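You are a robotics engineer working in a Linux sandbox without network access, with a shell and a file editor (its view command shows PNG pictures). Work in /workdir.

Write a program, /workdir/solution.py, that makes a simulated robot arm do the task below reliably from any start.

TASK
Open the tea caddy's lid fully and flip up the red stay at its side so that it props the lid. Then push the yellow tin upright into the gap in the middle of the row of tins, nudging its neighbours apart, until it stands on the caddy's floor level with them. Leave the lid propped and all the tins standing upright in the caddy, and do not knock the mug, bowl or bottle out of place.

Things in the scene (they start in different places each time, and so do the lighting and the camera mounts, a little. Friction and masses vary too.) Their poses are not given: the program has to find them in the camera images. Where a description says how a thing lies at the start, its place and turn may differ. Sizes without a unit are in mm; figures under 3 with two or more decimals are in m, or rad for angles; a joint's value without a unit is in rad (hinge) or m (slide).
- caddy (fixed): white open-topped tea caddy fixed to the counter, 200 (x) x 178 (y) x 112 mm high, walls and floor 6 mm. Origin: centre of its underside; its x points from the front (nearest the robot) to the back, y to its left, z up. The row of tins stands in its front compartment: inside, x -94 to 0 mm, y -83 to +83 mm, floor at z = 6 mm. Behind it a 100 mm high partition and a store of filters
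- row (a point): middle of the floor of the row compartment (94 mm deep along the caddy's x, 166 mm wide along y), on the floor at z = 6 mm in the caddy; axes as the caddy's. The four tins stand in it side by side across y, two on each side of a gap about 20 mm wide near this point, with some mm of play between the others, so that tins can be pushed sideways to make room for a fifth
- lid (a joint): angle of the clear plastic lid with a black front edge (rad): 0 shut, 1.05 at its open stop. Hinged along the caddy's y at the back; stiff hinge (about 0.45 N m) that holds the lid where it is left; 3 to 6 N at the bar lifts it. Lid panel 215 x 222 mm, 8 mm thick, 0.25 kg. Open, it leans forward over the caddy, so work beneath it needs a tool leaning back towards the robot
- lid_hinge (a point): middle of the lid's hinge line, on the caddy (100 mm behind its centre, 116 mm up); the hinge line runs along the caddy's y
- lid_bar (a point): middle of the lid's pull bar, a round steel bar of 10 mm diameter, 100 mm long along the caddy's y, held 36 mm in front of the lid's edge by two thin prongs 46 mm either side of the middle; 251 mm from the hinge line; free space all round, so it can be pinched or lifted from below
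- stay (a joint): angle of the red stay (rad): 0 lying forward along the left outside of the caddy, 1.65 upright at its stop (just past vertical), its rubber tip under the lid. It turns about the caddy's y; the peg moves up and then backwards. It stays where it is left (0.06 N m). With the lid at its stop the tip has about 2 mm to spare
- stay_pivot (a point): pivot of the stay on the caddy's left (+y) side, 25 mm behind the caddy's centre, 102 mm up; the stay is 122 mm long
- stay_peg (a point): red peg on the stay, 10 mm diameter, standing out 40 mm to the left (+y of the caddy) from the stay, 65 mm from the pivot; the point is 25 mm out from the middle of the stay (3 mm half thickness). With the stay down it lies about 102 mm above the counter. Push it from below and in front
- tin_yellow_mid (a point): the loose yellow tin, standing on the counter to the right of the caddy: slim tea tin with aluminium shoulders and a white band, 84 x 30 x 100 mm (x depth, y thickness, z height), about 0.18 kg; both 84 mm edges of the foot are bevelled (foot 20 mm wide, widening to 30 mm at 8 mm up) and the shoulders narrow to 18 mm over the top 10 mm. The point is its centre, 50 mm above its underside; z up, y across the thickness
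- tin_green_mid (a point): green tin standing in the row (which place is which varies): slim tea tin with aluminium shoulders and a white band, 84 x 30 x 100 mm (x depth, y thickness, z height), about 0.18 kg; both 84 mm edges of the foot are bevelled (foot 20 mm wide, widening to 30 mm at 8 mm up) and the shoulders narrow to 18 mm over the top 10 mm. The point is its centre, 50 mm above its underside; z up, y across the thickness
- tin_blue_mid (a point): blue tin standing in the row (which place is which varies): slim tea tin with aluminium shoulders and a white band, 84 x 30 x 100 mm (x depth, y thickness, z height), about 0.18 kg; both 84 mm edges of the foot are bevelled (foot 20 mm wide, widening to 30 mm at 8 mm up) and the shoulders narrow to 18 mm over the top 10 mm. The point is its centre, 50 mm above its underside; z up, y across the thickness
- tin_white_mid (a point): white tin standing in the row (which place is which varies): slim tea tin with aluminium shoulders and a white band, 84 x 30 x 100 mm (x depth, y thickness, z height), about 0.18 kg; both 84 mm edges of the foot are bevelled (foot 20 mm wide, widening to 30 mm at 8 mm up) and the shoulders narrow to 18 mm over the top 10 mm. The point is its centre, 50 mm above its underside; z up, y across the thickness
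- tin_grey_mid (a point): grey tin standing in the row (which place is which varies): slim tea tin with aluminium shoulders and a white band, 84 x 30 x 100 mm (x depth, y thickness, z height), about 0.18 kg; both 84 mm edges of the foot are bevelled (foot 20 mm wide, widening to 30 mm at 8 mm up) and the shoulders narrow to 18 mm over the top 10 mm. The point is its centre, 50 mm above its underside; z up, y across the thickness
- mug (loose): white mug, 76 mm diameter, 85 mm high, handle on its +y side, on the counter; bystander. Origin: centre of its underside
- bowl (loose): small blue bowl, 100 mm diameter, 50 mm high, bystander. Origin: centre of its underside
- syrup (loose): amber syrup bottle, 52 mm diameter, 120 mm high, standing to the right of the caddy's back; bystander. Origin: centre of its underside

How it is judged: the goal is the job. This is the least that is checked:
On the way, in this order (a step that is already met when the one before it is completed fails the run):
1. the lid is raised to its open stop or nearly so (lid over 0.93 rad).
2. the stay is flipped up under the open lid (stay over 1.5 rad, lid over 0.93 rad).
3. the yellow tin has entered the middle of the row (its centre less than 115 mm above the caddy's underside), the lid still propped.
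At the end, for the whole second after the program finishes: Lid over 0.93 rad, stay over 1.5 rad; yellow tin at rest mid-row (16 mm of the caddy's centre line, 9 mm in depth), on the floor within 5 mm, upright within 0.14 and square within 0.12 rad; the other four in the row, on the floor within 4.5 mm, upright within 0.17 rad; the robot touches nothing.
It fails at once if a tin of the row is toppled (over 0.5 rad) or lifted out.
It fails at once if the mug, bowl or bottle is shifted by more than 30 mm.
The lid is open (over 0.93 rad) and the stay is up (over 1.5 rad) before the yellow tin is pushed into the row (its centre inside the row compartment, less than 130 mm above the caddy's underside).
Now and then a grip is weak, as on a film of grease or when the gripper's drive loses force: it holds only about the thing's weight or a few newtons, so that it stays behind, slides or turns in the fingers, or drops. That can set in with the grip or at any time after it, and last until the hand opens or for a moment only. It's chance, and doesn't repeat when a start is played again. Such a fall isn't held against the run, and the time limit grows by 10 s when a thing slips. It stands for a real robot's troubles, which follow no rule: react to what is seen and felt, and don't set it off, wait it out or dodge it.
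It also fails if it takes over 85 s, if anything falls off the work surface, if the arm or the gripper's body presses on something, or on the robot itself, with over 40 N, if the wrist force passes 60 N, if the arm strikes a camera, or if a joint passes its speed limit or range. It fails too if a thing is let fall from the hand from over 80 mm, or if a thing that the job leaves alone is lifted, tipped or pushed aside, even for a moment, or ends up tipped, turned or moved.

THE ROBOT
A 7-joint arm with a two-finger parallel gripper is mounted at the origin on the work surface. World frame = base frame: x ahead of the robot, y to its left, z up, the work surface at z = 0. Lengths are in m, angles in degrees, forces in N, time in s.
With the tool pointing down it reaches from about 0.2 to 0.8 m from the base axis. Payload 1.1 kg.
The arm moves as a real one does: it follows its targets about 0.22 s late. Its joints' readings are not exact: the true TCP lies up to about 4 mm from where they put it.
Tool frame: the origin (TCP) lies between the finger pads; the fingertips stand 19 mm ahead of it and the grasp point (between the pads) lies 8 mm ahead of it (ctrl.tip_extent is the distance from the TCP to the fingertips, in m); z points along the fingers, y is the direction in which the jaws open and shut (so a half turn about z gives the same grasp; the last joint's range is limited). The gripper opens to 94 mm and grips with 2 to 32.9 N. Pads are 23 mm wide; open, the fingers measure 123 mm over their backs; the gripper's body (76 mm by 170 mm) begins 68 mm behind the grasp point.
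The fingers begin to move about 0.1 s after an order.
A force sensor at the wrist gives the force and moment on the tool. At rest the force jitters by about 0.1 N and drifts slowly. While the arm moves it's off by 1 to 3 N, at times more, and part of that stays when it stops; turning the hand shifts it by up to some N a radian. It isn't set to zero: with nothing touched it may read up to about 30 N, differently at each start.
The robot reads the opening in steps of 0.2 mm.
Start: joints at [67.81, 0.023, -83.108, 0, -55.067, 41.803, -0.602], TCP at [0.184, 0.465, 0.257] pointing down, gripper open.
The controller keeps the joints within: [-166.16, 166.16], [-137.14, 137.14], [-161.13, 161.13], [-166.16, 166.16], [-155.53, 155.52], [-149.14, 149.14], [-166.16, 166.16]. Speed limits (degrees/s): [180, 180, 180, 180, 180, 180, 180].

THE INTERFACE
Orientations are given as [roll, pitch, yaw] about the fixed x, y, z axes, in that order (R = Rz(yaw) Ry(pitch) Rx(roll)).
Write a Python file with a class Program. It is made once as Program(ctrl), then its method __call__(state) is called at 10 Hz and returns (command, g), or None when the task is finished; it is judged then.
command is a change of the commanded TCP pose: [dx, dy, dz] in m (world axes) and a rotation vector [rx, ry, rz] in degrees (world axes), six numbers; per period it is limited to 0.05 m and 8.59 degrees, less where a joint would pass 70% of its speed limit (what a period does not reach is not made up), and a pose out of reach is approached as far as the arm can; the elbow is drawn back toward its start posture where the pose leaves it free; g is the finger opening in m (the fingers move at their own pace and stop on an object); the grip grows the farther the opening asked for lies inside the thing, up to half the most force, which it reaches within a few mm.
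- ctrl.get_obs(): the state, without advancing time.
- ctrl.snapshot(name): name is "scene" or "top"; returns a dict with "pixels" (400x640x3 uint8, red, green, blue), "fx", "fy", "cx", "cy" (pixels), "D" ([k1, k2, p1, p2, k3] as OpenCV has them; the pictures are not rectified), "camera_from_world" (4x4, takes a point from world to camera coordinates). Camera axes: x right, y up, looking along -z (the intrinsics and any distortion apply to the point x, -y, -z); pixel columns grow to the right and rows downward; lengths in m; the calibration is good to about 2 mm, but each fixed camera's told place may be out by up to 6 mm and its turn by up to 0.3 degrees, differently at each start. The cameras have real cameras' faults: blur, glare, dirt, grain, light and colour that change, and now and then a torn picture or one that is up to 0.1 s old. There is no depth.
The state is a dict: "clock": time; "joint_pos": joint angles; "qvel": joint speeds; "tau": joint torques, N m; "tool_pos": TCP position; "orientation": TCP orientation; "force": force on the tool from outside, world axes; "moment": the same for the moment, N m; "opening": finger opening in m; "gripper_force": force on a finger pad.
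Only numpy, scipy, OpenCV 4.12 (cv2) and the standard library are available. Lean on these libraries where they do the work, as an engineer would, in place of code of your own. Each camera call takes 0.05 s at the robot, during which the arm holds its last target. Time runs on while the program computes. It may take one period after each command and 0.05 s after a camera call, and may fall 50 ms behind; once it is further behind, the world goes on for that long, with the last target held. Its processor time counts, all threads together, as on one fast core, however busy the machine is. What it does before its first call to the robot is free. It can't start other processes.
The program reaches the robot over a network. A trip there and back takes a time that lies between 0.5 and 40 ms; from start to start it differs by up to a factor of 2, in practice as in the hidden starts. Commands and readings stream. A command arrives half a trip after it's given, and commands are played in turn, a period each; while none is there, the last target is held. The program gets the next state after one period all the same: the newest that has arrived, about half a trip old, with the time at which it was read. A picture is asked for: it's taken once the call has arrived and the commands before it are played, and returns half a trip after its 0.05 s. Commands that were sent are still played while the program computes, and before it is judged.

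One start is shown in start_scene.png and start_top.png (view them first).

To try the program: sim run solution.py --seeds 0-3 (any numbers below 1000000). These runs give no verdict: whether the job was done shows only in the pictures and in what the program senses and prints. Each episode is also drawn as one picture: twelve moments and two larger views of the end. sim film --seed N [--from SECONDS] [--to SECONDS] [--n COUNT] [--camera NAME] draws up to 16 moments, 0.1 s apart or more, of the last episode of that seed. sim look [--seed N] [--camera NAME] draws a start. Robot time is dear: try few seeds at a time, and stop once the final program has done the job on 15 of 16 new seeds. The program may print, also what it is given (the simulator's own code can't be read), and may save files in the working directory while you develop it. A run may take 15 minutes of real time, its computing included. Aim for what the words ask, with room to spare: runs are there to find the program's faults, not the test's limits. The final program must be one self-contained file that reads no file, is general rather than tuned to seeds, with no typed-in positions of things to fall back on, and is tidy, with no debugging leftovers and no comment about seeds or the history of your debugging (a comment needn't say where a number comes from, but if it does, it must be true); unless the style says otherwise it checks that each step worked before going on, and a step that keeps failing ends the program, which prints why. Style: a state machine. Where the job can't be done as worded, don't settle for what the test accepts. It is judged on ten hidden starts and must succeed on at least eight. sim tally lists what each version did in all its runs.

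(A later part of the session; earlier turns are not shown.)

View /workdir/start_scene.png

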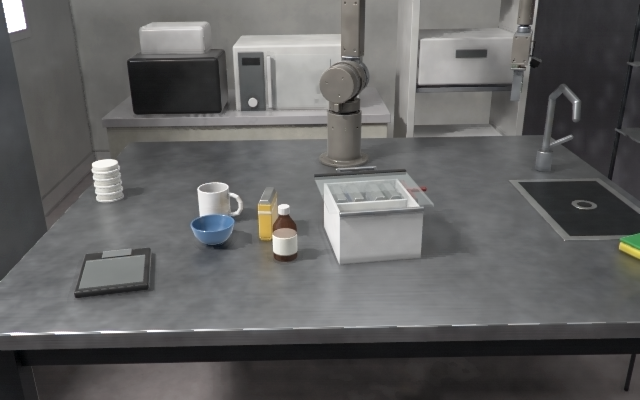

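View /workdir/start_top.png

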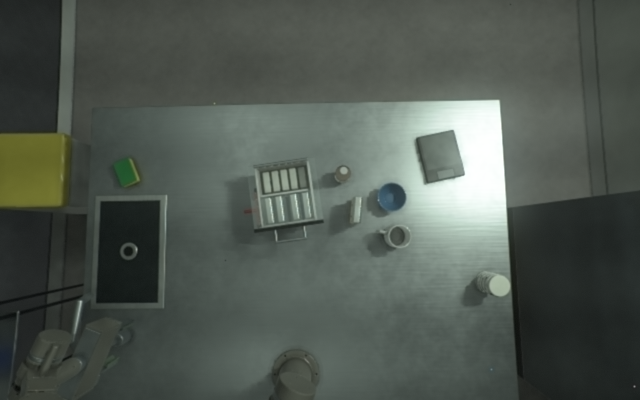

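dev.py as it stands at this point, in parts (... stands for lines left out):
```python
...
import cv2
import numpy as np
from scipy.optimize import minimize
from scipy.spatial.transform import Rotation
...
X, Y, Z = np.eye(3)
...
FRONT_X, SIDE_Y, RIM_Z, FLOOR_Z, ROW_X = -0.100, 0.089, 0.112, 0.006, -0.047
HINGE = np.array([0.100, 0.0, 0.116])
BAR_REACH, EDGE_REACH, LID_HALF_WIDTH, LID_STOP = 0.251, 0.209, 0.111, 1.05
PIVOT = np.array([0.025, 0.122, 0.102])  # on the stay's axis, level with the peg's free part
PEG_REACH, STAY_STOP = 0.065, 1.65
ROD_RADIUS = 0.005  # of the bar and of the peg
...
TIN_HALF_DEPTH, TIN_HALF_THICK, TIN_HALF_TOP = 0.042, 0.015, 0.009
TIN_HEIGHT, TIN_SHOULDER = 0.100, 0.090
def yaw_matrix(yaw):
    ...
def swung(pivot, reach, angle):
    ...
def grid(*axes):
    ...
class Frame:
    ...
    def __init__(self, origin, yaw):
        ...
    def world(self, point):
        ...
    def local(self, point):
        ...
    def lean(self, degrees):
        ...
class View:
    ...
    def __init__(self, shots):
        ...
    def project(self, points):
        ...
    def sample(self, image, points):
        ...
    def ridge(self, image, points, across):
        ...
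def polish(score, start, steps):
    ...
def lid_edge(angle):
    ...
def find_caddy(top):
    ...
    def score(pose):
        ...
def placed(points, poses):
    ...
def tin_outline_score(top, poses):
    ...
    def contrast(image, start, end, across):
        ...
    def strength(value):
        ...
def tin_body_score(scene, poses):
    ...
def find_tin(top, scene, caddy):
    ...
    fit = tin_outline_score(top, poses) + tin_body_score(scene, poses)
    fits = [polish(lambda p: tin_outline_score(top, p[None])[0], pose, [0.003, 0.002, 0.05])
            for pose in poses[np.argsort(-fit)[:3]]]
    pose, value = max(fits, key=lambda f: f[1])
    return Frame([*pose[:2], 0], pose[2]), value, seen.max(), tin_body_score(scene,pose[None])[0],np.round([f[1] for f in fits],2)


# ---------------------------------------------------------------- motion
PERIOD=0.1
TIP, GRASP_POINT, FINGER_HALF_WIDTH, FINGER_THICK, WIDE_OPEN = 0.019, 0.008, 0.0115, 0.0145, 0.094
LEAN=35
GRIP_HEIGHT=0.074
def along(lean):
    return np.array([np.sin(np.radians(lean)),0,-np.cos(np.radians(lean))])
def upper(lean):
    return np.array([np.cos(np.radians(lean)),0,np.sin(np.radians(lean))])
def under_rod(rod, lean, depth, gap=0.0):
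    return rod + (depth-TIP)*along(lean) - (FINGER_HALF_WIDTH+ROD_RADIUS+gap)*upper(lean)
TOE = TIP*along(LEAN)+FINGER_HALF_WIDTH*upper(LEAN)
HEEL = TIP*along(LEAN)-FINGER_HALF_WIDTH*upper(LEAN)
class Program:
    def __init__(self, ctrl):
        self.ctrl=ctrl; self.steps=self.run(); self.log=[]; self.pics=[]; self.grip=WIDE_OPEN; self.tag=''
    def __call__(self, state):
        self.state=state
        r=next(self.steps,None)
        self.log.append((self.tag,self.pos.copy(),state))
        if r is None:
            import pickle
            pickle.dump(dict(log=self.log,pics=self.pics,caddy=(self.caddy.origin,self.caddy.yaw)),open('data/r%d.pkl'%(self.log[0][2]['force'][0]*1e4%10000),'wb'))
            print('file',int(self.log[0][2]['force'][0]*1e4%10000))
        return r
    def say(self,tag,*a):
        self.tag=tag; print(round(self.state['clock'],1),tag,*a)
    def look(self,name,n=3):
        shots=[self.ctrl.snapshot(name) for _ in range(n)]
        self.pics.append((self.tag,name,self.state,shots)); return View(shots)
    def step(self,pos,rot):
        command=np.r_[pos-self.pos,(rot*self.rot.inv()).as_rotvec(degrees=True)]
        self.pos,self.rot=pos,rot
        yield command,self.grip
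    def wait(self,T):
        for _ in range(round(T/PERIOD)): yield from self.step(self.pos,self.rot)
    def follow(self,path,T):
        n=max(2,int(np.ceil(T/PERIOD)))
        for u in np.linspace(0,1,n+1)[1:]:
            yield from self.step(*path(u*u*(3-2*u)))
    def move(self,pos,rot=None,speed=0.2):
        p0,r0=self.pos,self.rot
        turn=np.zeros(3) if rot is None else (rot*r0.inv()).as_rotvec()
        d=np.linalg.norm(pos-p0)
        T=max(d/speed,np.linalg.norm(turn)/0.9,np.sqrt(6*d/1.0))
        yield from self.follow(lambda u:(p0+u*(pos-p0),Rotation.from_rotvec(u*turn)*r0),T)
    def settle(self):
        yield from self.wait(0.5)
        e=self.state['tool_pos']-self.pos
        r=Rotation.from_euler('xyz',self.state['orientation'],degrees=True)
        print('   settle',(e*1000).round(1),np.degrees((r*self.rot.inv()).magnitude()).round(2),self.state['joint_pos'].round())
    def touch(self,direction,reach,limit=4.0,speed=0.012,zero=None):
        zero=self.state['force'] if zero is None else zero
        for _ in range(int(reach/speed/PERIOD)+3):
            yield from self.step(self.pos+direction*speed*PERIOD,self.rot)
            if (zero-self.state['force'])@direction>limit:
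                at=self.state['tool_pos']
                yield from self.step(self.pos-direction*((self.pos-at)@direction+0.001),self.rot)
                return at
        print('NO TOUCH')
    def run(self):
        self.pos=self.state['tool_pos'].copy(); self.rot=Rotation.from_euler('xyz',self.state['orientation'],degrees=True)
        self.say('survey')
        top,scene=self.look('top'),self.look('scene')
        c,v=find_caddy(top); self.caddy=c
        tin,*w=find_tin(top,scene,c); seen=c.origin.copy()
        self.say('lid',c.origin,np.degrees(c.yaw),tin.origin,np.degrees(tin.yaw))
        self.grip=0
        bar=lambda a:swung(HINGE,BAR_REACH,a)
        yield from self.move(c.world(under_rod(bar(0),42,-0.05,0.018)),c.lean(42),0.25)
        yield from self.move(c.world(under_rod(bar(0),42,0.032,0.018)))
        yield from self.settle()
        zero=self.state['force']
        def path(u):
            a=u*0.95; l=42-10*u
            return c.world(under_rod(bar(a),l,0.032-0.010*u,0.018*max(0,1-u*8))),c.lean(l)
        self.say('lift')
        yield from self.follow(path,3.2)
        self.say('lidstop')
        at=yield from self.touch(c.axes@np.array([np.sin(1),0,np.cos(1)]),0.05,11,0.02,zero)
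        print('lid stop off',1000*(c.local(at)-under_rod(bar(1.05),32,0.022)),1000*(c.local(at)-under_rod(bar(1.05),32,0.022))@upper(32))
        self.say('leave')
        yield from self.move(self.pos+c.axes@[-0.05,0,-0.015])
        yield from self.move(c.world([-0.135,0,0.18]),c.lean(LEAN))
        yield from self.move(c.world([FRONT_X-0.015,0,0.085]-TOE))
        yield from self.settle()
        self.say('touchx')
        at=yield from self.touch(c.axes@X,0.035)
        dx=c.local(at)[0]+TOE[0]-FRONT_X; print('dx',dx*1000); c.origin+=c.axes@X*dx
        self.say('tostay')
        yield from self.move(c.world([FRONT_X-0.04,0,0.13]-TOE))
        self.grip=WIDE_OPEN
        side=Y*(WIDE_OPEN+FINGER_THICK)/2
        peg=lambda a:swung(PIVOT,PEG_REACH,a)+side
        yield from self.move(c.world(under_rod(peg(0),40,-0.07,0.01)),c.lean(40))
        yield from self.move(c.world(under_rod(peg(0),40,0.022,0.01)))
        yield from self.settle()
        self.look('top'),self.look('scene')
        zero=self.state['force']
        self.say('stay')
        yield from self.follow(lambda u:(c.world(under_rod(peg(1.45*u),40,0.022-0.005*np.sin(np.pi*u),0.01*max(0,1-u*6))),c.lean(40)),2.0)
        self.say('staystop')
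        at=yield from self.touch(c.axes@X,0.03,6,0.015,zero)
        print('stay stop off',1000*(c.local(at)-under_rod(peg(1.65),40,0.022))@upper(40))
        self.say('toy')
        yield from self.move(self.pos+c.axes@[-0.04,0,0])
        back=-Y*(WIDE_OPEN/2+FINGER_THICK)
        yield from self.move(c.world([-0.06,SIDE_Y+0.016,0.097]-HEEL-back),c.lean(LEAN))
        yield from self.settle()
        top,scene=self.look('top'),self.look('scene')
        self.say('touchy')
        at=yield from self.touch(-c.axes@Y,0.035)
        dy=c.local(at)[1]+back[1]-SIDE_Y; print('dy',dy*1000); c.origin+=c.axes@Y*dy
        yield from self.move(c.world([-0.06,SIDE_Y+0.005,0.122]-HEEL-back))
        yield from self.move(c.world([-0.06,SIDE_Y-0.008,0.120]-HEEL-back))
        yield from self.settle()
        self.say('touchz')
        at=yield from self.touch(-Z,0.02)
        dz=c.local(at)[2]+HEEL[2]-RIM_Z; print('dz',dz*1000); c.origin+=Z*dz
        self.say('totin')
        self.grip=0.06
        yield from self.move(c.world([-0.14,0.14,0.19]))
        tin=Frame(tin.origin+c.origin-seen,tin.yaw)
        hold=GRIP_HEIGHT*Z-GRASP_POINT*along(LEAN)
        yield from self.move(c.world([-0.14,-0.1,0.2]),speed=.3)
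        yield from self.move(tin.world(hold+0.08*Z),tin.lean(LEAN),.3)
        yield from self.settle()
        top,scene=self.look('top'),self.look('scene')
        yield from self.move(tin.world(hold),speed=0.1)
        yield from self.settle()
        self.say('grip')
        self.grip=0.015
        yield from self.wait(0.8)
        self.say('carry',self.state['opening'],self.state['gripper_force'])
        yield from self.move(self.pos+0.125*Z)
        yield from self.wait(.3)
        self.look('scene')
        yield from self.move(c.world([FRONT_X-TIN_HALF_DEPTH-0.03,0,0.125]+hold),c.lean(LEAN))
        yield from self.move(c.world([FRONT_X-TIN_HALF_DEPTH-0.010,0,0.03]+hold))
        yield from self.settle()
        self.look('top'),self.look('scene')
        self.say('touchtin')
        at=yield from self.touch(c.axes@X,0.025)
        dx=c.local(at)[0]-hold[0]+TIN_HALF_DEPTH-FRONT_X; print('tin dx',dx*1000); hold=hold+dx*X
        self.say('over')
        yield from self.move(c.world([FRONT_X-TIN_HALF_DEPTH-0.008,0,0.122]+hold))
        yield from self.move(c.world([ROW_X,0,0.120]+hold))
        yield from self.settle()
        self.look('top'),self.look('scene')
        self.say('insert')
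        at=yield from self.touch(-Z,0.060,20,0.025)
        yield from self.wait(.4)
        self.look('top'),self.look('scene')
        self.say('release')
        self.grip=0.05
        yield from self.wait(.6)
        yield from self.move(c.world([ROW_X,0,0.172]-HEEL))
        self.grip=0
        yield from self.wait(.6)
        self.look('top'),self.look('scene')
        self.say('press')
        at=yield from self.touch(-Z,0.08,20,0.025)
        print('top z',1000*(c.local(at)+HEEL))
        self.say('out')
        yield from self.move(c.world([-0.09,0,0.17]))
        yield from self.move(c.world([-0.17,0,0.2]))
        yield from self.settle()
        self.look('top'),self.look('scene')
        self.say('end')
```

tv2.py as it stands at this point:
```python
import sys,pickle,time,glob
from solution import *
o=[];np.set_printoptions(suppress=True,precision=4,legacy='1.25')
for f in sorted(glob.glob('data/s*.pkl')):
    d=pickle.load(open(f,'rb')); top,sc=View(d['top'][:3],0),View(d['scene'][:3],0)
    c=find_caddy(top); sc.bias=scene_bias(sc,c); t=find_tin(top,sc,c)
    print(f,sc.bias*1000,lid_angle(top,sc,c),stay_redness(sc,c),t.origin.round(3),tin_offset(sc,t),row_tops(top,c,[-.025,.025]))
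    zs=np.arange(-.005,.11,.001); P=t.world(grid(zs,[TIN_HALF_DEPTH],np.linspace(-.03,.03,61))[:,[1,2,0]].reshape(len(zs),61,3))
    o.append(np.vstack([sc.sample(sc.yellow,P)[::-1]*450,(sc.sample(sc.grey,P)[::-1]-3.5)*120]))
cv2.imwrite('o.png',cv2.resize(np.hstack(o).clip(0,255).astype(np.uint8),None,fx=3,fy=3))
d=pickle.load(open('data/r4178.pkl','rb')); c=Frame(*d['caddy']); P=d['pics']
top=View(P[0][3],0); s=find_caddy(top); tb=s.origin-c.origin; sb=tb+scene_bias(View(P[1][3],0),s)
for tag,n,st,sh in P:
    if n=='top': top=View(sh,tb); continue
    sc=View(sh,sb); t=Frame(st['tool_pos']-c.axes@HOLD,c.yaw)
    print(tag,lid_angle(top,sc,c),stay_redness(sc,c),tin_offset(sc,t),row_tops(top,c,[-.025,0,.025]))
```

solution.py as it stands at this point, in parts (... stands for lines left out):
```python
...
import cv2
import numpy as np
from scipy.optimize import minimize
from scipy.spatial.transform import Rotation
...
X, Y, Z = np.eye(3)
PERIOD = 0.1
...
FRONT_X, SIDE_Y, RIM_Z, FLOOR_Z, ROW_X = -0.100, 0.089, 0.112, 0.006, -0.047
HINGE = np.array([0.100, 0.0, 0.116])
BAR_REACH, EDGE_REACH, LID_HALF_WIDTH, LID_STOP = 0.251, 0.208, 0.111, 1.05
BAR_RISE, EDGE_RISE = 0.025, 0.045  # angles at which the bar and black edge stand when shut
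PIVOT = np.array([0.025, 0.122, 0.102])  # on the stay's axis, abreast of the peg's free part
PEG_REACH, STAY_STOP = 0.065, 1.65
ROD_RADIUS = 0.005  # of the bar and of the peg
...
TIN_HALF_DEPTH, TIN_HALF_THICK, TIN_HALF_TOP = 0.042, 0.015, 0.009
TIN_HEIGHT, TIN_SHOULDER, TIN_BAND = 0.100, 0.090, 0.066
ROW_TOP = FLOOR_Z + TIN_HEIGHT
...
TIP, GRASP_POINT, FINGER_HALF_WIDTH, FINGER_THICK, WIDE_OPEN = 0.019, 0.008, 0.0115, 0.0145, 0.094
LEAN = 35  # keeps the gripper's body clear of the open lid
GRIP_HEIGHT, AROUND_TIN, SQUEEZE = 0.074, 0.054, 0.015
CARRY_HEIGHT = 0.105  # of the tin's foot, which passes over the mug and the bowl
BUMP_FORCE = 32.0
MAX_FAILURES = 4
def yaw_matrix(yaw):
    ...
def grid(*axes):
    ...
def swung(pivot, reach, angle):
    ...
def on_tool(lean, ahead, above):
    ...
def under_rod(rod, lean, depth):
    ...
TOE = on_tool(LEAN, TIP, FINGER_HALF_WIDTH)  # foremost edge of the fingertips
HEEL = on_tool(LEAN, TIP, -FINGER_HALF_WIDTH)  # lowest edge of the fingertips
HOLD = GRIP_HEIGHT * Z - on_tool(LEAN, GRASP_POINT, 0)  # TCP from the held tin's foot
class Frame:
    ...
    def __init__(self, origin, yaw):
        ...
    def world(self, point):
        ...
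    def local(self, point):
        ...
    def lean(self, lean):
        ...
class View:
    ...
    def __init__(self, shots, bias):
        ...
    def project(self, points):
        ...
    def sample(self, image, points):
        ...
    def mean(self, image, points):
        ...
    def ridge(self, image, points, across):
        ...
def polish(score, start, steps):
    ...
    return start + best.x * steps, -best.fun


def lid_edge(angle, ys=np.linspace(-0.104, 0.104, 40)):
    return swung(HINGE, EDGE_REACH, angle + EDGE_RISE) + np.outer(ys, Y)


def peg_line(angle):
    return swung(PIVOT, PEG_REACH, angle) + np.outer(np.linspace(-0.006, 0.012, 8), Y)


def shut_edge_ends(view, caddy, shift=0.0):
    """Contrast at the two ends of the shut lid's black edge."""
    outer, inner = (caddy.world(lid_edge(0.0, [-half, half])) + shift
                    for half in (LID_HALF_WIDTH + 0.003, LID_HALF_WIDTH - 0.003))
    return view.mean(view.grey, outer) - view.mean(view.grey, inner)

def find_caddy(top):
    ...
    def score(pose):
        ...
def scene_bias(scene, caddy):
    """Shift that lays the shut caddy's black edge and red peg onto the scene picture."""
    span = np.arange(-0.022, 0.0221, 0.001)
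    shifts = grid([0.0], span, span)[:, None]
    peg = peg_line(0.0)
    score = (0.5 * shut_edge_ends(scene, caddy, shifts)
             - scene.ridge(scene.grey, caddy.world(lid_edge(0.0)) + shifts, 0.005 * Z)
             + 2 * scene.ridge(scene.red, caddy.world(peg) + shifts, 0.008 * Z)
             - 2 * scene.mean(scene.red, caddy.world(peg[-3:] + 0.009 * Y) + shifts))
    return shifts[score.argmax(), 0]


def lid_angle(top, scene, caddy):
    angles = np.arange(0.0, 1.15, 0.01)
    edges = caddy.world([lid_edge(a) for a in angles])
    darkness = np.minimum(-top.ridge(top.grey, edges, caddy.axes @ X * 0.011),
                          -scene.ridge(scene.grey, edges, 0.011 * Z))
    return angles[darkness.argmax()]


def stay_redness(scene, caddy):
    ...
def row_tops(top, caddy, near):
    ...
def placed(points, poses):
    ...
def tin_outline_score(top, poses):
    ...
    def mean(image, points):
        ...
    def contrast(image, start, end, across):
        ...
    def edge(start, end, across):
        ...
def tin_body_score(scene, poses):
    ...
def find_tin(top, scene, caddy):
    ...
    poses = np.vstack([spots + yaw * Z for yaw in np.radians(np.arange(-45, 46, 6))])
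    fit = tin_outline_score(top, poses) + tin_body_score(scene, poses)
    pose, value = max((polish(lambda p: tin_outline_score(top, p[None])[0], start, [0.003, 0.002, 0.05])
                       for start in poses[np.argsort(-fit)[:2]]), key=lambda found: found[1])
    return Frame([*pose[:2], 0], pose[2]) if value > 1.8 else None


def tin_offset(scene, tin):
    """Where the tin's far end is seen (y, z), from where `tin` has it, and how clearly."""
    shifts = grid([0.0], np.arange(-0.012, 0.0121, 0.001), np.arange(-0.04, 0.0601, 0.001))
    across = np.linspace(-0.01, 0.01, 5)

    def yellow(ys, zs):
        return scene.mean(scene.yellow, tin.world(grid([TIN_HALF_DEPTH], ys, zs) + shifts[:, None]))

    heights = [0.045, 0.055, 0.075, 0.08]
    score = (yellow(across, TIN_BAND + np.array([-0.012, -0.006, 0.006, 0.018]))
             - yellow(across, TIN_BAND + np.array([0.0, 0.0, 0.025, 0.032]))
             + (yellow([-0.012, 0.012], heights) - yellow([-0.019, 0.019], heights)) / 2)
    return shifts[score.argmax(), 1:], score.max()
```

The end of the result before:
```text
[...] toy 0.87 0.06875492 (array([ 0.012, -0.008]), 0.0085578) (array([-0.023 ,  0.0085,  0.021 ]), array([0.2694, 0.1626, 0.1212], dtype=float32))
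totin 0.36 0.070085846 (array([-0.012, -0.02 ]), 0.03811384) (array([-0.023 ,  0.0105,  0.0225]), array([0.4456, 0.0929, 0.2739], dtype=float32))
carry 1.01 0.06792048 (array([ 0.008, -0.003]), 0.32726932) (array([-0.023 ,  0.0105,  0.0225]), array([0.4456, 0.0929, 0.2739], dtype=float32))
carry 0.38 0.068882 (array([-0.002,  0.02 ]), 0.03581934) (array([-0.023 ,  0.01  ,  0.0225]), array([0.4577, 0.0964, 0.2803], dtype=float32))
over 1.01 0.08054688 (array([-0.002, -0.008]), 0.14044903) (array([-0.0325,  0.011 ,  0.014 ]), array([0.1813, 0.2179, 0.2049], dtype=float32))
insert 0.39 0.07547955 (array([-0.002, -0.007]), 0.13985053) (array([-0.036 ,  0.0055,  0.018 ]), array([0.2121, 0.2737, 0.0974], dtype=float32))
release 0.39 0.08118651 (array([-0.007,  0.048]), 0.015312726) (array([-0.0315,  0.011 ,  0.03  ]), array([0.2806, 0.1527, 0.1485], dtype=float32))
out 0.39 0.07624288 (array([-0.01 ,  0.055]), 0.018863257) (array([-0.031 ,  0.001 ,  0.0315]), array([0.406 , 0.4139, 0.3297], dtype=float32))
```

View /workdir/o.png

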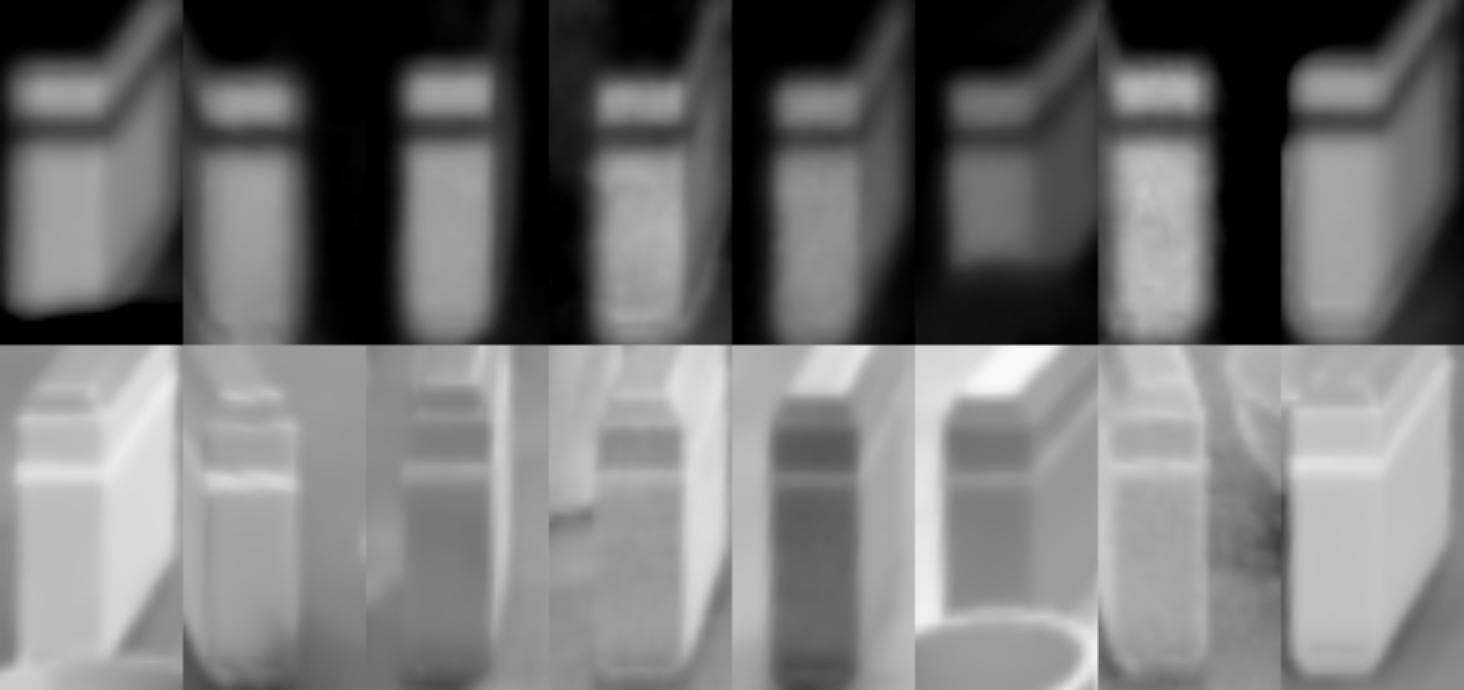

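```bash
cd /workdir; python3 - <<'E'
s=open('solution.py').read()
def rep(a,b):
    global s
    assert a in s,a
    s=s.replace(a,b)
rep('''def peg_line(angle):
    return swung(PIVOT, PEG_REACH, angle) + np.outer(np.linspace(-0.006, 0.012, 8), Y)


''','')
rep("np.arange(-0.022, 0.0221, 0.001)","np.arange(-0.026, 0.0261, 0.001)")
rep('''    peg = peg_line(0.0)
''','''    peg_end = swung(PIVOT, PEG_REACH, 0.0) + np.outer([0.009, 0.011, 0.013], Y)
''')
rep('''caddy.world(peg) + shifts''','caddy.world(peg_end) + shifts')
rep('''caddy.world(peg[-3:] + 0.009 * Y)''','caddy.world(peg_end + 0.01 * Y)')
rep('''def lid_angle(top, scene, caddy):''','''def lid_angle(top, caddy):
    """Lid angle at which its black edge is seen, above the caddy and beyond both its sides."""''')
rep('''    edges = caddy.world([lid_edge(a) for a in angles])
    darkness = np.minimum(-top.ridge(top.grey, edges, caddy.axes @ X * 0.011),
                          -scene.ridge(scene.grey, edges, 0.011 * Z))
    return angles[darkness.argmax()]
''','''    darkness = [-top.ridge(top.grey, caddy.world([lid_edge(a, np.linspace(*span, 12)) for a in angles]),
                           caddy.axes @ X * 0.011)
                for span in ((-0.107, -0.095), (-0.08, 0.08), (0.095, 0.107))]
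    return angles[(np.mean(darkness, axis=0) + np.min(darkness, axis=0)).argmax()]
''')
s+='''

# ---------------------------------------------------------------- motion

class Trouble(Exception):
    """A step failed. `then` is the state that deals with it, or None if there is no remedy."""

    def __init__(self, why, then=None):
        super().__init__(why)
        self.then = then


class Dropped(Exception):
    """The tin has left the fingers."""


class Bumped(Exception):
    """The hand met a large force."""


class Arm:
    """Motions as generators that yield one command each period."""

    def __init__(self, state):
        self.state = state
        self.pos, self.rot = self.measured()
        self.zero = state["force"]
        self.opening = WIDE_OPEN
        self.holding = False

    def measured(self):
        return (np.array(self.state["tool_pos"]),
                Rotation.from_euler("xyz", self.state["orientation"], degrees=True))

    @property
    def force(self):
        return self.state["force"] - self.zero

    def send(self, pos, rot):
        command = np.r_[pos - self.pos, (rot * self.rot.inv()).as_rotvec(degrees=True)]
        self.pos, self.rot = pos, rot
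        yield command, self.opening

    def step(self, pos, rot):
        yield from self.send(pos, rot)
        if np.linalg.norm(self.force) > BUMP_FORCE:
            yield from self.give_way(self.force / np.linalg.norm(self.force))
            raise Bumped
        if self.holding and self.state["opening"] < SQUEEZE + 0.002:
            self.holding = False
            raise Dropped

    def give_way(self, direction):
        """Take the target out of the obstacle that the hand has met."""
        yield from self.send(self.measured()[0] + 0.004 * direction, self.rot)
        for _ in range(2):
            yield from self.send(self.pos, self.rot)

    def wait(self, seconds):
        for _ in range(round(seconds / PERIOD)):
            yield from self.step(self.pos, self.rot)

    def follow(self, path, seconds):
        """Go along path(u), for u from 0 to 1, starting and stopping smoothly."""
        for u in np.linspace(0, 1, int(seconds / PERIOD) + 2)[1:]:
            yield from self.step(*path(u * u * (3 - 2 * u)))

    def move(self, pos, rot=None, speed=0.2, via=None):
        """Go to a pose in a straight line, or in a curve that is drawn towards `via`."""
        start, start_rot = self.pos, self.rot
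        via = (start + pos) / 2 if via is None else via
        turn = np.zeros(3) if rot is None else (rot * start_rot.inv()).as_rotvec()
        length = np.linalg.norm(via - start) + np.linalg.norm(pos - via)
        yield from self.follow(
            lambda u: ((1 - u) ** 2 * start + 2 * u * (1 - u) * via + u * u * pos,
                       Rotation.from_rotvec(u * turn) * start_rot),
            max(length / speed, np.linalg.norm(turn) / 0.9, np.sqrt(6 * length)))

    def settle(self):
        """Come to rest in free air, make up motion that the controller cut, and zero the force."""
        pos, rot = self.pos, self.rot
        for _ in range(3):
            yield from self.wait(0.5)
            now, now_rot = self.measured()
            if np.linalg.norm(now - pos) < 0.007 and (now_rot * rot.inv()).magnitude() < 0.02:
                self.zero = self.state["force"]
                return
            yield from self.wait(0.4)
            self.pos, self.rot = self.measured()
            yield from self.move(pos, rot)
        raise Trouble("the arm does not reach its target")

    def push(self, direction, reach, limit, speed):
        """Go straight until resisted by `limit`; returns the TCP there, or None if never resisted."""
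        start = self.pos
        for travel in np.minimum(np.arange(1, reach / speed / PERIOD + 5) * speed * PERIOD, reach):
            yield from self.step(start + travel * direction, self.rot)
            if -self.force @ direction > limit:
                contact = self.measured()[0]
                yield from self.give_way(-direction)
                return contact
        return None

    def set_fingers(self, opening, seconds):
        self.opening = opening
        self.holding = False
        yield from self.wait(seconds)


# ---------------------------------------------------------------- the task

class Program:
    """State machine: each state is a generator that returns the next state, or None at the end."""

    def __init__(self, ctrl):
        self.ctrl = ctrl
        self.arm = None
        self.bias = {"top": np.zeros(3), "scene": np.zeros(3)}
        self.caddy = None
        self.tin = None  # where the yellow tin last stood on the counter
        self.gap_y = 0.0
        self.hold = HOLD
        self.machine = self.run()

    def __call__(self, state):
        if self.arm is None:
            self.arm = Arm(state)
        self.arm.state = state
        return next(self.machine, None)

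    def report(self, text):
        print(f"{self.arm.state['clock']:5.1f} s  {text}")

    def run(self):
        state, failures = self.survey, {}
        while state is not None:
            self.report(state.__name__)
            try:
                state = yield from state()
                continue
            except Dropped:
                trouble = Trouble("the tin slipped out of the fingers", self.look_for_tin)
            except Bumped:
                trouble = Trouble("the hand bumped into something",
                                  self.put_down if self.arm.holding else None)
            except Trouble as error:
                trouble = error
            failures[state] = failures.get(state, 0) + 1
            if trouble.then is None or failures[state] >= MAX_FAILURES:
                self.report(f"giving up in {state.__name__}: {trouble}")
                return
            self.report(f"{trouble}; going on with {trouble.then.__name__}")
            state = trouble.then
        self.report("done")

    # Helpers. Points and directions are in the caddy's frame.

    def look(self, camera):
        return View([self.ctrl.snapshot(camera) for _ in range(3)], self.bias[camera])

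    def go(self, point, lean=LEAN, speed=0.2, via=None):
        via = None if via is None else self.caddy.world(via)
        yield from self.arm.move(self.caddy.world(point), self.caddy.lean(lean), speed, via)

    def here(self):
        return self.caddy.local(self.arm.pos)

    def push(self, direction, reach, limit=3.5, speed=0.014):
        contact = yield from self.arm.push(self.caddy.axes @ direction, reach, limit, speed)
        return None if contact is None else self.caddy.local(contact)

    def touch_caddy(self, direction, feeler, surface, reach, retry):
        """Feel for a face of the caddy with the point `feeler` of the hand, and correct its place."""
        yield from self.arm.settle()
        contact = yield from self.push(direction, reach)
        if contact is None:
            raise Trouble("the caddy is not felt where it was seen", retry)
        axis = np.abs(direction)
        shift = self.caddy.axes @ axis * ((contact + feeler) @ axis - surface)
        self.caddy.origin += shift
        self.tin.origin += shift
        self.bias = {camera: bias - shift for camera, bias in self.bias.items()}

    def swing(self, pivot, reach, start, end, leans, depths, seconds):
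        """Carry a rod round its hinge on the fingers' upper side.

        The lean and the depth pass through the given values. Drawing the fingers out while the rod
        rises makes friction help it along, where feeding them in would wedge it.
        """
        def pose(u):
            lean, depth = (np.interp(u, np.linspace(0, 1, len(v)), v) for v in (leans, depths))
            return under_rod(swung(pivot, reach, start + u * (end - start)), lean, depth), lean

        below, lean = pose(0.0)
        yield from self.go(below - on_tool(lean, 0.08, 0), lean, 0.25)
        yield from self.go(below, lean)
        yield from self.arm.settle()
        yield from self.arm.follow(
            lambda u: (self.caddy.world(pose(u)[0]), self.caddy.lean(pose(u)[1])), seconds)

    def held_tin_rise(self):
        """How far the tin is seen above its place in the fingers; None if it is not seen."""
        foot = self.arm.measured()[0] - self.caddy.axes @ self.hold
        (_, rise), clarity = tin_offset(self.look("scene"), Frame(foot, self.caddy.yaw))
        return rise if clarity > 0.06 else None

    # States.

    def survey(self):
        yield from self.arm.wait(0.1)
        top, scene = self.look("top"), self.look("scene")
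        self.caddy = find_caddy(top)
        if self.caddy is None:
            raise Trouble("the caddy is not seen", self.survey)
        scene.bias = self.bias["scene"] + scene_bias(scene, self.caddy)
        self.tin = find_tin(top, scene, self.caddy)
        if self.tin is None:
            raise Trouble("the yellow tin is not seen", self.survey)
        self.bias["scene"] = scene.bias
        return self.open_lid

    def open_lid(self):
        self.arm.opening = 0.0
        yield from self.swing(HINGE, BAR_REACH, -0.06, 0.98, [48, 40, 32], [0.040, 0.026, 0.023], 3.4)
        contact = yield from self.push(np.array([np.sin(LID_STOP), 0, np.cos(LID_STOP)]), 0.05, 10, 0.02)
        yield from self.go(self.here() - [0.05, 0, 0.015])
        yield from self.go([FRONT_X - 0.018, 0, 0.09] - TOE, via=[FRONT_X - 0.06, 0, 0.26])
        angle = lid_angle(self.look("top"), self.caddy)
        self.report(f"lid seen at {angle:.2f} rad")
        if contact is None:
            raise Trouble("the lid has not reached its stop", self.open_lid)
        return self.touch_front

    def touch_front(self):
        yield from self.go([FRONT_X - 0.018, 0, 0.09] - TOE)
        yield from self.touch_caddy(X, TOE, FRONT_X, 0.04, self.touch_front)
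        yield from self.go([FRONT_X - 0.03, 0, 0.13] - TOE)
        return self.raise_stay

    def raise_stay(self):
        """Lift the peg with the right finger, which keeps the gripper's body beside the lid."""
        self.arm.opening = WIDE_OPEN
        pivot = PIVOT + Y * (WIDE_OPEN + FINGER_THICK) / 2
        yield from self.swing(pivot, PEG_REACH, -0.2, 1.52, [46, 40, 38], [0.026, 0.016, 0.021], 2.0)
        contact = yield from self.push(X, 0.03, 5, 0.016)
        yield from self.go(self.here() - [0.05, 0, 0])
        redness = stay_redness(self.look("scene"), self.caddy)
        if contact is None or redness < 0.02:
            raise Trouble("the stay is not upright", self.raise_stay)
        return self.touch_side

    def touch_side(self):
        finger = HEEL - Y * (WIDE_OPEN / 2 + FINGER_THICK)
        yield from self.go([-0.06, SIDE_Y + 0.018, RIM_Z - 0.015] - finger)
        yield from self.touch_caddy(-Y, finger, SIDE_Y, 0.04, self.touch_side)
        yield from self.go([-0.06, SIDE_Y + 0.005, RIM_Z + 0.012] - finger)
        yield from self.go([-0.06, SIDE_Y - 0.008, RIM_Z + 0.010] - finger)
        yield from self.touch_caddy(-Z, finger, RIM_Z, 0.02, self.touch_side)
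        self.arm.opening = AROUND_TIN
        yield from self.go([-0.15, 0.1, 0.19], via=self.here() + 0.05 * Z)
        return self.grasp

    def grasp(self):
        arm, tin = self.arm, self.tin
        above = tin.world(HOLD + 0.07 * Z)
        corner = [-0.24, self.caddy.local(above)[1], 0.19]
        arm.opening = AROUND_TIN
        yield from arm.move(above, tin.lean(LEAN), 0.3, via=self.caddy.world(corner))
        yield from arm.settle()
        tops, clarity = row_tops(self.look("top"), self.caddy, [-0.025, 0.025])
        if clarity.min() > 0.08:
            self.gap_y = tops.mean()
        yield from arm.move(tin.world(HOLD), speed=0.1)
        yield from arm.wait(0.3)
        yield from arm.set_fingers(SQUEEZE, 0.7)
        if abs(arm.state["opening"] - 2 * TIN_HALF_THICK) > 0.003:
            raise Trouble("the fingers have not closed on the tin", self.look_for_tin)
        arm.holding, self.hold = True, HOLD
        return self.carry

    def carry(self):
        yield from self.arm.move(self.arm.pos + CARRY_HEIGHT * Z, speed=0.12)
        yield from self.go([FRONT_X - TIN_HALF_DEPTH - 0.025, 0, CARRY_HEIGHT] + HOLD,
                           via=[-0.21, *self.here()[1:]])
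        return self.gauge_tin

    def gauge_tin(self):
        """Touch the caddy's front with the tin, to learn where it sits in the fingers."""
        flush = np.array([FRONT_X - TIN_HALF_DEPTH, 0, 0.035]) + HOLD
        yield from self.go(flush - 0.012 * X)
        yield from self.arm.settle()
        contact = yield from self.push(X, 0.026)
        if contact is None or abs(contact[0] - flush[0]) > 0.009:
            raise Trouble("the tin has shifted in the fingers", self.put_down)
        self.hold = HOLD + (contact[0] - flush[0]) * X
        yield from self.go([FRONT_X - TIN_HALF_DEPTH - 0.012, 0, RIM_Z + 0.016] + self.hold)
        yield from self.arm.settle()
        rise = self.held_tin_rise()
        if rise is not None and abs(rise) > 0.012:
            raise Trouble("the tin has slid in the fingers", self.put_down)
        return self.insert

    def insert(self):
        """Wedge the tin into the gap until the fingers are just above its neighbours."""
        yield from self.go([ROW_X, self.gap_y, RIM_Z + 0.016] + self.hold)
        yield from self.arm.settle()
        depth = (self.here() + HEEL)[2] - ROW_TOP - 0.003
        contact = yield from self.push(-Z, depth, 12, 0.025)
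        rise = self.held_tin_rise()
        stuck = contact is not None and (contact - self.hold)[2] > ROW_TOP - 0.035
        if stuck or (rise is not None and rise > 0.022):
            raise Trouble("the tin does not enter the gap", self.put_down)
        yield from self.arm.set_fingers(AROUND_TIN, 0.6)
        return self.press

    def press(self):
        """Push on the tin's top with the shut fingers until it stands on the floor."""
        above = np.array([ROW_X, self.gap_y, ROW_TOP + 0.065]) - HEEL
        yield from self.go(above)
        yield from self.arm.set_fingers(0.0, 0.2)
        yield from self.arm.settle()
        for limit in (8, 20):
            contact = yield from self.push(-Z, (self.here() + HEEL)[2] - ROW_TOP + 0.01, limit, 0.025)
            if contact is None:
                raise Trouble("no tin is felt in the gap", self.look_for_tin)
            proud = (contact + HEEL)[2] - ROW_TOP
            if proud < 0.0025:
                return self.inspect
        raise Trouble(f"the tin stands {1000 * proud:.0f} mm above the others", self.press)

    def inspect(self):
        yield from self.go([-0.19, 0, 0.21], via=[*self.here()[:2], 0.2])
        yield from self.arm.settle()
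        top = self.look("top")
        tops, clarity = row_tops(top, self.caddy, 0.032 * np.arange(-2, 3))
        self.report(f"{tops} {clarity} {lid_angle(top, self.caddy)} {stay_redness(self.look('scene'), self.caddy)}")
        return None

    def put_down(self):
        """Stand the tin on the counter in front of the caddy, to take hold of it afresh."""
        spot = np.array([FRONT_X - TIN_HALF_DEPTH - 0.03, 0, 0]) + HOLD
        if self.here()[0] > spot[0] + 0.04:
            yield from self.go([*self.here()[:2], RIM_Z + 0.025 + HOLD[2]], speed=0.08)
        yield from self.go([*spot[:2], self.here()[2]])
        yield from self.go(spot + 0.03 * Z)
        yield from self.arm.settle()
        yield from self.push(-Z, 0.06, 3, 0.025)
        return self.look_for_tin

    def look_for_tin(self):
        yield from self.arm.set_fingers(AROUND_TIN, 0.5)
        yield from self.arm.move(self.caddy.world([*self.here()[:2], 0.2]))
        yield from self.go([-0.19, 0.2, 0.2], speed=0.3, via=[-0.22, *self.here()[1:]])
        yield from self.arm.settle()
        self.tin = find_tin(self.look("top"), self.look("scene"), self.caddy)
        if self.tin is None:
            raise Trouble("the yellow tin is not seen standing on the counter", self.look_for_tin)
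        return self.grasp
'''
open('solution.py','w').write(s)
t=open('tv2.py').read().replace('lid_angle(top,sc,c)','lid_angle(top,c)')
open('tv2.py','w').write(t)
E
python3 tv2.py | cut -c1-130
cat > devtail.py <<'E'

import pickle as _pk
_Base=Program
_to=tin_offset
def tin_offset(*a):
    r=_to(*a); print('        tin_offset',(r[0]*1000).round(1),round(float(r[1]),2)); return r
_sr=stay_redness
def stay_redness(*a):
    r=_sr(*a); print('        redness',round(float(r),3)); return r
class Program(_Base):
    def __init__(self,ctrl):
        super().__init__(ctrl); self.log=[]; self.pics=[]; self.tag=''; self.ngrip=0
    def report(self,t):
        if ' ' not in t: self.tag=t
        super().report(t)
        if t=='carry': print('        gap',round(self.gap_y*1000,1),'open',self.arm.state['opening'],'F',round(self.arm.state['gripper_force'],1),'tin',self.caddy.local(self.tin.origin).round(3),'bias',(self.bias['top']*1000).round(1),(self.bias['scene']*1000).round(1))
    def look(self,cam):
        shots=[self.ctrl.snapshot(cam) for _ in range(3)]
        self.pics.append((self.tag,cam,self.arm.state,shots,self.bias[cam].copy())); return View(shots,self.bias[cam])
    def push(self,d,*a,**k):
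        r=yield from super().push(d,*a,**k)
        print('        push',d.round(1),None if r is None else (r*1000).round(1)); return r
    def __call__(self,state):
        r=super().__call__(state)
        self.log.append((self.tag,self.arm.pos.copy(),state))
        if r is None or (state['clock']>84 and not self.ngrip):
            self.ngrip=1
            k=int(self.log[0][2]['force'][0]*1e4%10000)
            _pk.dump(dict(log=self.log,pics=self.pics,caddy=(self.caddy.origin,self.caddy.yaw)),open('data/r%d.pkl'%k,'wb')); print('file',k)
        return r
E
cat solution.py devtail.py > dev.py; sim run dev.py --seeds 1-4
```

```text
data/s0.pkl [0. 6. 1.] 0.0 0.0013883403 [ 0.457 -0.38   0.   ] (array([-0.006,  0.   ]), 0.26069406) (array([-0.0265,  0.025 ]), a
data/s1.pkl [0. 3. 8.] 0.02 0.0021205163 [ 0.498 -0.178  0.   ] (array([-0.003, -0.004]), 0.27736145) (array([-0.022,  0.028]), ar
data/s2.pkl [ 0. -8. -4.] 0.03 0.000116290525 [ 0.588 -0.281  0.   ] (array([-0.003,  0.   ]), 0.30519038) (array([-0.0265,  0.025
data/s3.pkl [ 0. -1. 19.] 0.03 0.00043356046 [ 0.596 -0.325  0.   ] (array([ 0.002, -0.004]), 0.2771265) (array([-0.023 ,  0.0225]
data/s4.pkl [0. 0. 4.] 0.02 0.000708885 [ 0.453 -0.433  0.   ] (array([-0.001, -0.003]), 0.2448446) (array([-0.027 ,  0.0265]), ar
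data/s5.pkl [ 0.  0. 10.] 0.01 0.0009898376 [ 0.45  -0.339  0.   ] (array([-0.005, -0.003]), 0.19776964) (array([-0.0245,  0.026 ]
data/s6.pkl [0. 0. 5.] 0.05 0.00069531053 [ 0.615 -0.273  0.   ] (array([-0.007,  0.001]), 0.3398231) (array([-0.0225,  0.0265]), 
data/s7.pkl [ 0. 12.  5.] 0.02 0.0013312111 [ 0.576 -0.339  0.   ] (array([-0.011,  0.003]), 0.3906974) (array([-0.0255,  0.024 ])
survey 0.02 0.0044209934 (array([0.012, 0.012]), 0.026807709) (array([-0.023 ,  0.0105,  0.0225]), array([0.2703, 0.0475, 0.1518],
tostay 1.05 0.00540449 (array([0.   , 0.011]), 0.012703724) (array([-0.023 ,  0.0085,  0.0215]), array([0.3309, 0.151 , 0.1449], d
toy 1.05 0.0682573 (array([ 0.011, -0.012]), 0.008472832) (array([-0.023 ,  0.0085,  0.021 ]), array([0.2694, 0.1626, 0.1212], dty
totin 1.05 0.069549635 (array([-0.012, -0.021]), 0.04081841) (array([-0.023 ,  0.0105,  0.0225]), array([0.4456, 0.0929, 0.2739], 
carry 1.05 0.067241564 (array([ 0.01 , -0.004]), 0.32821074) (array([-0.023 ,  0.0105,  0.0225]), array([0.4456, 0.0929, 0.2739], 
carry 1.05 0.06804257 (array([0.   , 0.019]), 0.035942666) (array([-0.023 ,  0.01  ,  0.0225]), array([0.4577, 0.0964, 0.2803], dt
over 1.05 0.07920718 (array([ 0.   , -0.009]), 0.14035384) (array([-0.0325,  0.011 ,  0.014 ]), array([0.1813, 0.2179, 0.2049], dt
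insert 1.05 0.074477166 (array([ 0.   , -0.008]), 0.13971657) (array([-0.036 ,  0.0055,  0.018 ]), array([0.2121, 0.2737, 0.0974],
release 1.05 0.08024197 (array([-0.005,  0.047]), 0.01524121) (array([-0.0315,  0.011 ,  0.03  ]), array([0.2806, 0.1527, 0.1485],
out 1.05 0.075193256 (array([-0.008,  0.054]), 0.018944548) (array([-0.031 ,  0.001 ,  0.0315]), array([0.406 , 0.4139, 0.3297], d
seed 1: ran (55.76 s, 0.34 s of it while the program computed)
  peaks (forces smoothed over 0.04 s; joint_speed as a share of its limit): {'wrist_N': 22.99, 'joint_speed': 0.65}
  printed:
      0.0 s  survey
      0.1 s  open_lid
            push [0.9 0.  0.5] [-29.5   0.4 325.6]
     11.3 s  lid seen at 1.06 rad
     11.3 s  touch_front
            push [1. 0. 0.] [-1.178e+02  1.000e-01  9.890e+01]
     14.8 s  raise_stay
            push [1. 0. 0.] [ 19.6 176.5 155.2]
            redness 0.086
     21.0 s  touch_side
            push [-0. -1. -0.] [-61.3 139.4 120.3]
            push [-0. -0. -1.] [-61.1 142.7 135.1]
     28.7 s  grasp
     33.6 s  carry
            gap -0.5 open 0.029949 F 16.4 tin [-0.075 -0.431  0.   ] bias [-4.5 10.5 -1. ] [-4.5  2.5 -5. ]
     37.4 s  gauge_tin
            push [1. 0. 0.] [-145.7    0.8  114.6]
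            tin_offset [-3.  3.] 0.17
     41.5 s  insert
            push [-0. -0. -1.] None
            tin_offset [-2.  2.] 0.17
     47.5 s  press
            push [-0. -0. -1.] [-46.2  -0.  127.9]
     52.2 s  inspect
            redness 0.089
     53.9 s  [-0.0625 -0.033  -0.0025  0.0295  0.06  ] [0.74217415 0.7601919  0.81742287 0.7998519  0.7992916 ] 1.07 0.08925046771764755
     53.9 s  done
    file 6959
seed 2: ran (53.66 s, 0.33 s of it while the program computed)
  peaks (forces smoothed over 0.04 s; joint_speed as a share of its limit): {'wrist_N': 21.55, 'joint_speed': 0.69}
  printed:
      0.0 s  survey
      0.1 s  open_lid
            push [0.9 0.  0.5] [-36.3   0.5 321.9]
     11.2 s  lid seen at 1.04 rad
     11.2 s  touch_front
            push [1. 0. 0.] [-126.9    0.    99.3]
     14.1 s  raise_stay
            push [1. 0. 0.] [ 20.6 176.5 154.7]
            redness 0.074
     20.4 s  touch_side
            push [-0. -1. -0.] [-61.4 146.3 120.3]
            push [-0. -0. -1.] [-61.2 142.8 135.2]
     27.6 s  grasp
     33.1 s  carry
            gap 4.0 open 0.029949 F 16.4 tin [-0.093 -0.194  0.   ] bias [ 7.2  3.1 -1.1] [7.2 6.1 5.9]
     35.6 s  gauge_tin
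            push [1. 0. 0.] [-147.9   -2.4  114.3]
            tin_offset [-1. -3.] 0.1
     39.5 s  insert
            push [-0. -0. -1.] None
            tin_offset [-1. -2.] 0.08
     45.5 s  press
            push [-0. -0. -1.] [-47.4   2.4 128.2]
     50.1 s  inspect
            redness 0.073
     51.8 s  [-0.059  -0.0295  0.0005  0.031   0.064 ] [0.8361144  0.9335108  0.9050331  0.87508154 0.88438654] 1.04 0.0726243108510971
     51.8 s  done
    file 8193
seed 3: ran (55.34 s, 0.37 s of it while the program computed)
  peaks (forces smoothed over 0.04 s; joint_speed as a share of its limit): {'wrist_N': 28.78, 'joint_speed': 0.67}
  printed:
      0.0 s  survey
      0.1 s  open_lid
            push [0.9 0.  0.5] [-32.1   0.4 324.2]
     11.6 s  lid seen at 1.04 rad
     11.6 s  touch_front
            push [1. 0. 0.] [-121.4    1.3   99.3]
     14.9 s  raise_stay
            push [1. 0. 0.] [ 19.6 176.5 155.2]
            redness 0.086
     21.1 s  touch_side
            push [-0. -1. -0.] [-61.2 151.3 120.2]
            push [-0. -0. -1.] [-61.2 142.7 135. ]
     27.9 s  grasp
     33.8 s  carry
            gap -0.7 open 0.029949 F 16.4 tin [-0.145 -0.406  0.   ] bias [ 1.1 -0.8 -0.9] [1.1 5.2 0.1]
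     37.1 s  gauge_tin
            push [1. 0. 0.] [-147.9    1.1  113.6]
            tin_offset [-4.  2.] 0.15
     41.1 s  insert
            push [-0. -0. -1.] None
            tin_offset [-4.  2.] 0.18
     47.2 s  press
            push [-0. -0. -1.] [-47.8  -0.4 128.3]
     51.8 s  inspect
            redness 0.091
     53.5 s  [-0.0625 -0.0325 -0.0025  0.0265  0.0615] [0.8483186  0.9518261  0.95095634 0.90828466 0.9156003 ] 1.04 0.09114114940166473
     53.5 s  done
    file 1958
seed 4: ran (55.62 s, 0.34 s of it while the program computed)
  peaks (forces smoothed over 0.04 s; joint_speed as a share of its limit): {'wrist_N': 21.78, 'joint_speed': 0.68}
  printed:
      0.0 s  survey
      0.1 s  open_lid
            push [0.9 0.  0.5] [-29.3   0.4 325.8]
     11.6 s  lid seen at 1.05 rad
     11.6 s  touch_front
            push [1. 0. 0.] [-117.6    0.2   99.1]
     15.2 s  raise_stay
            push [1. 0. 0.] [ 20.3 176.  153.6]
            redness 0.053
     21.4 s  touch_side
            push [-0. -1. -0.] [-61.4 149.9 120.2]
            push [-0. -0. -1.] [-61.3 142.8 135.4]
     28.3 s  grasp
     34.2 s  carry
            gap 1.0 open 0.029949 F 16.4 tin [-0.118 -0.406  0.   ] bias [-2.6  1.1 -1.2] [-2.6  1.1  8.8]
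     37.6 s  gauge_tin
            push [1. 0. 0.] [-150.8   -1.2  114.1]
            tin_offset [-1.  0.] 0.13
     41.3 s  insert
            push [-0. -0. -1.] None
            tin_offset [-2.  0.] 0.13
     47.4 s  press
            push [-0. -0. -1.] [-46.2   2.2 127.9]
     52.0 s  inspect
            redness 0.064
     53.8 s  [-0.062  -0.0265  0.004   0.0345  0.065 ] [0.9349847  0.8954673  0.76332617 0.75781965 0.65049887] 1.05 0.0635443851351738
     53.8 s  done
    file 5351
seed 1 drawn, picture: /workdir/pics/film_14_1.png
seed 2 drawn, picture: /workdir/pics/film_14_2.png
seed 3 drawn, picture: /workdir/pics/film_14_3.png
seed 4 drawn, picture: /workdir/pics/film_14_4.png
4 run
```

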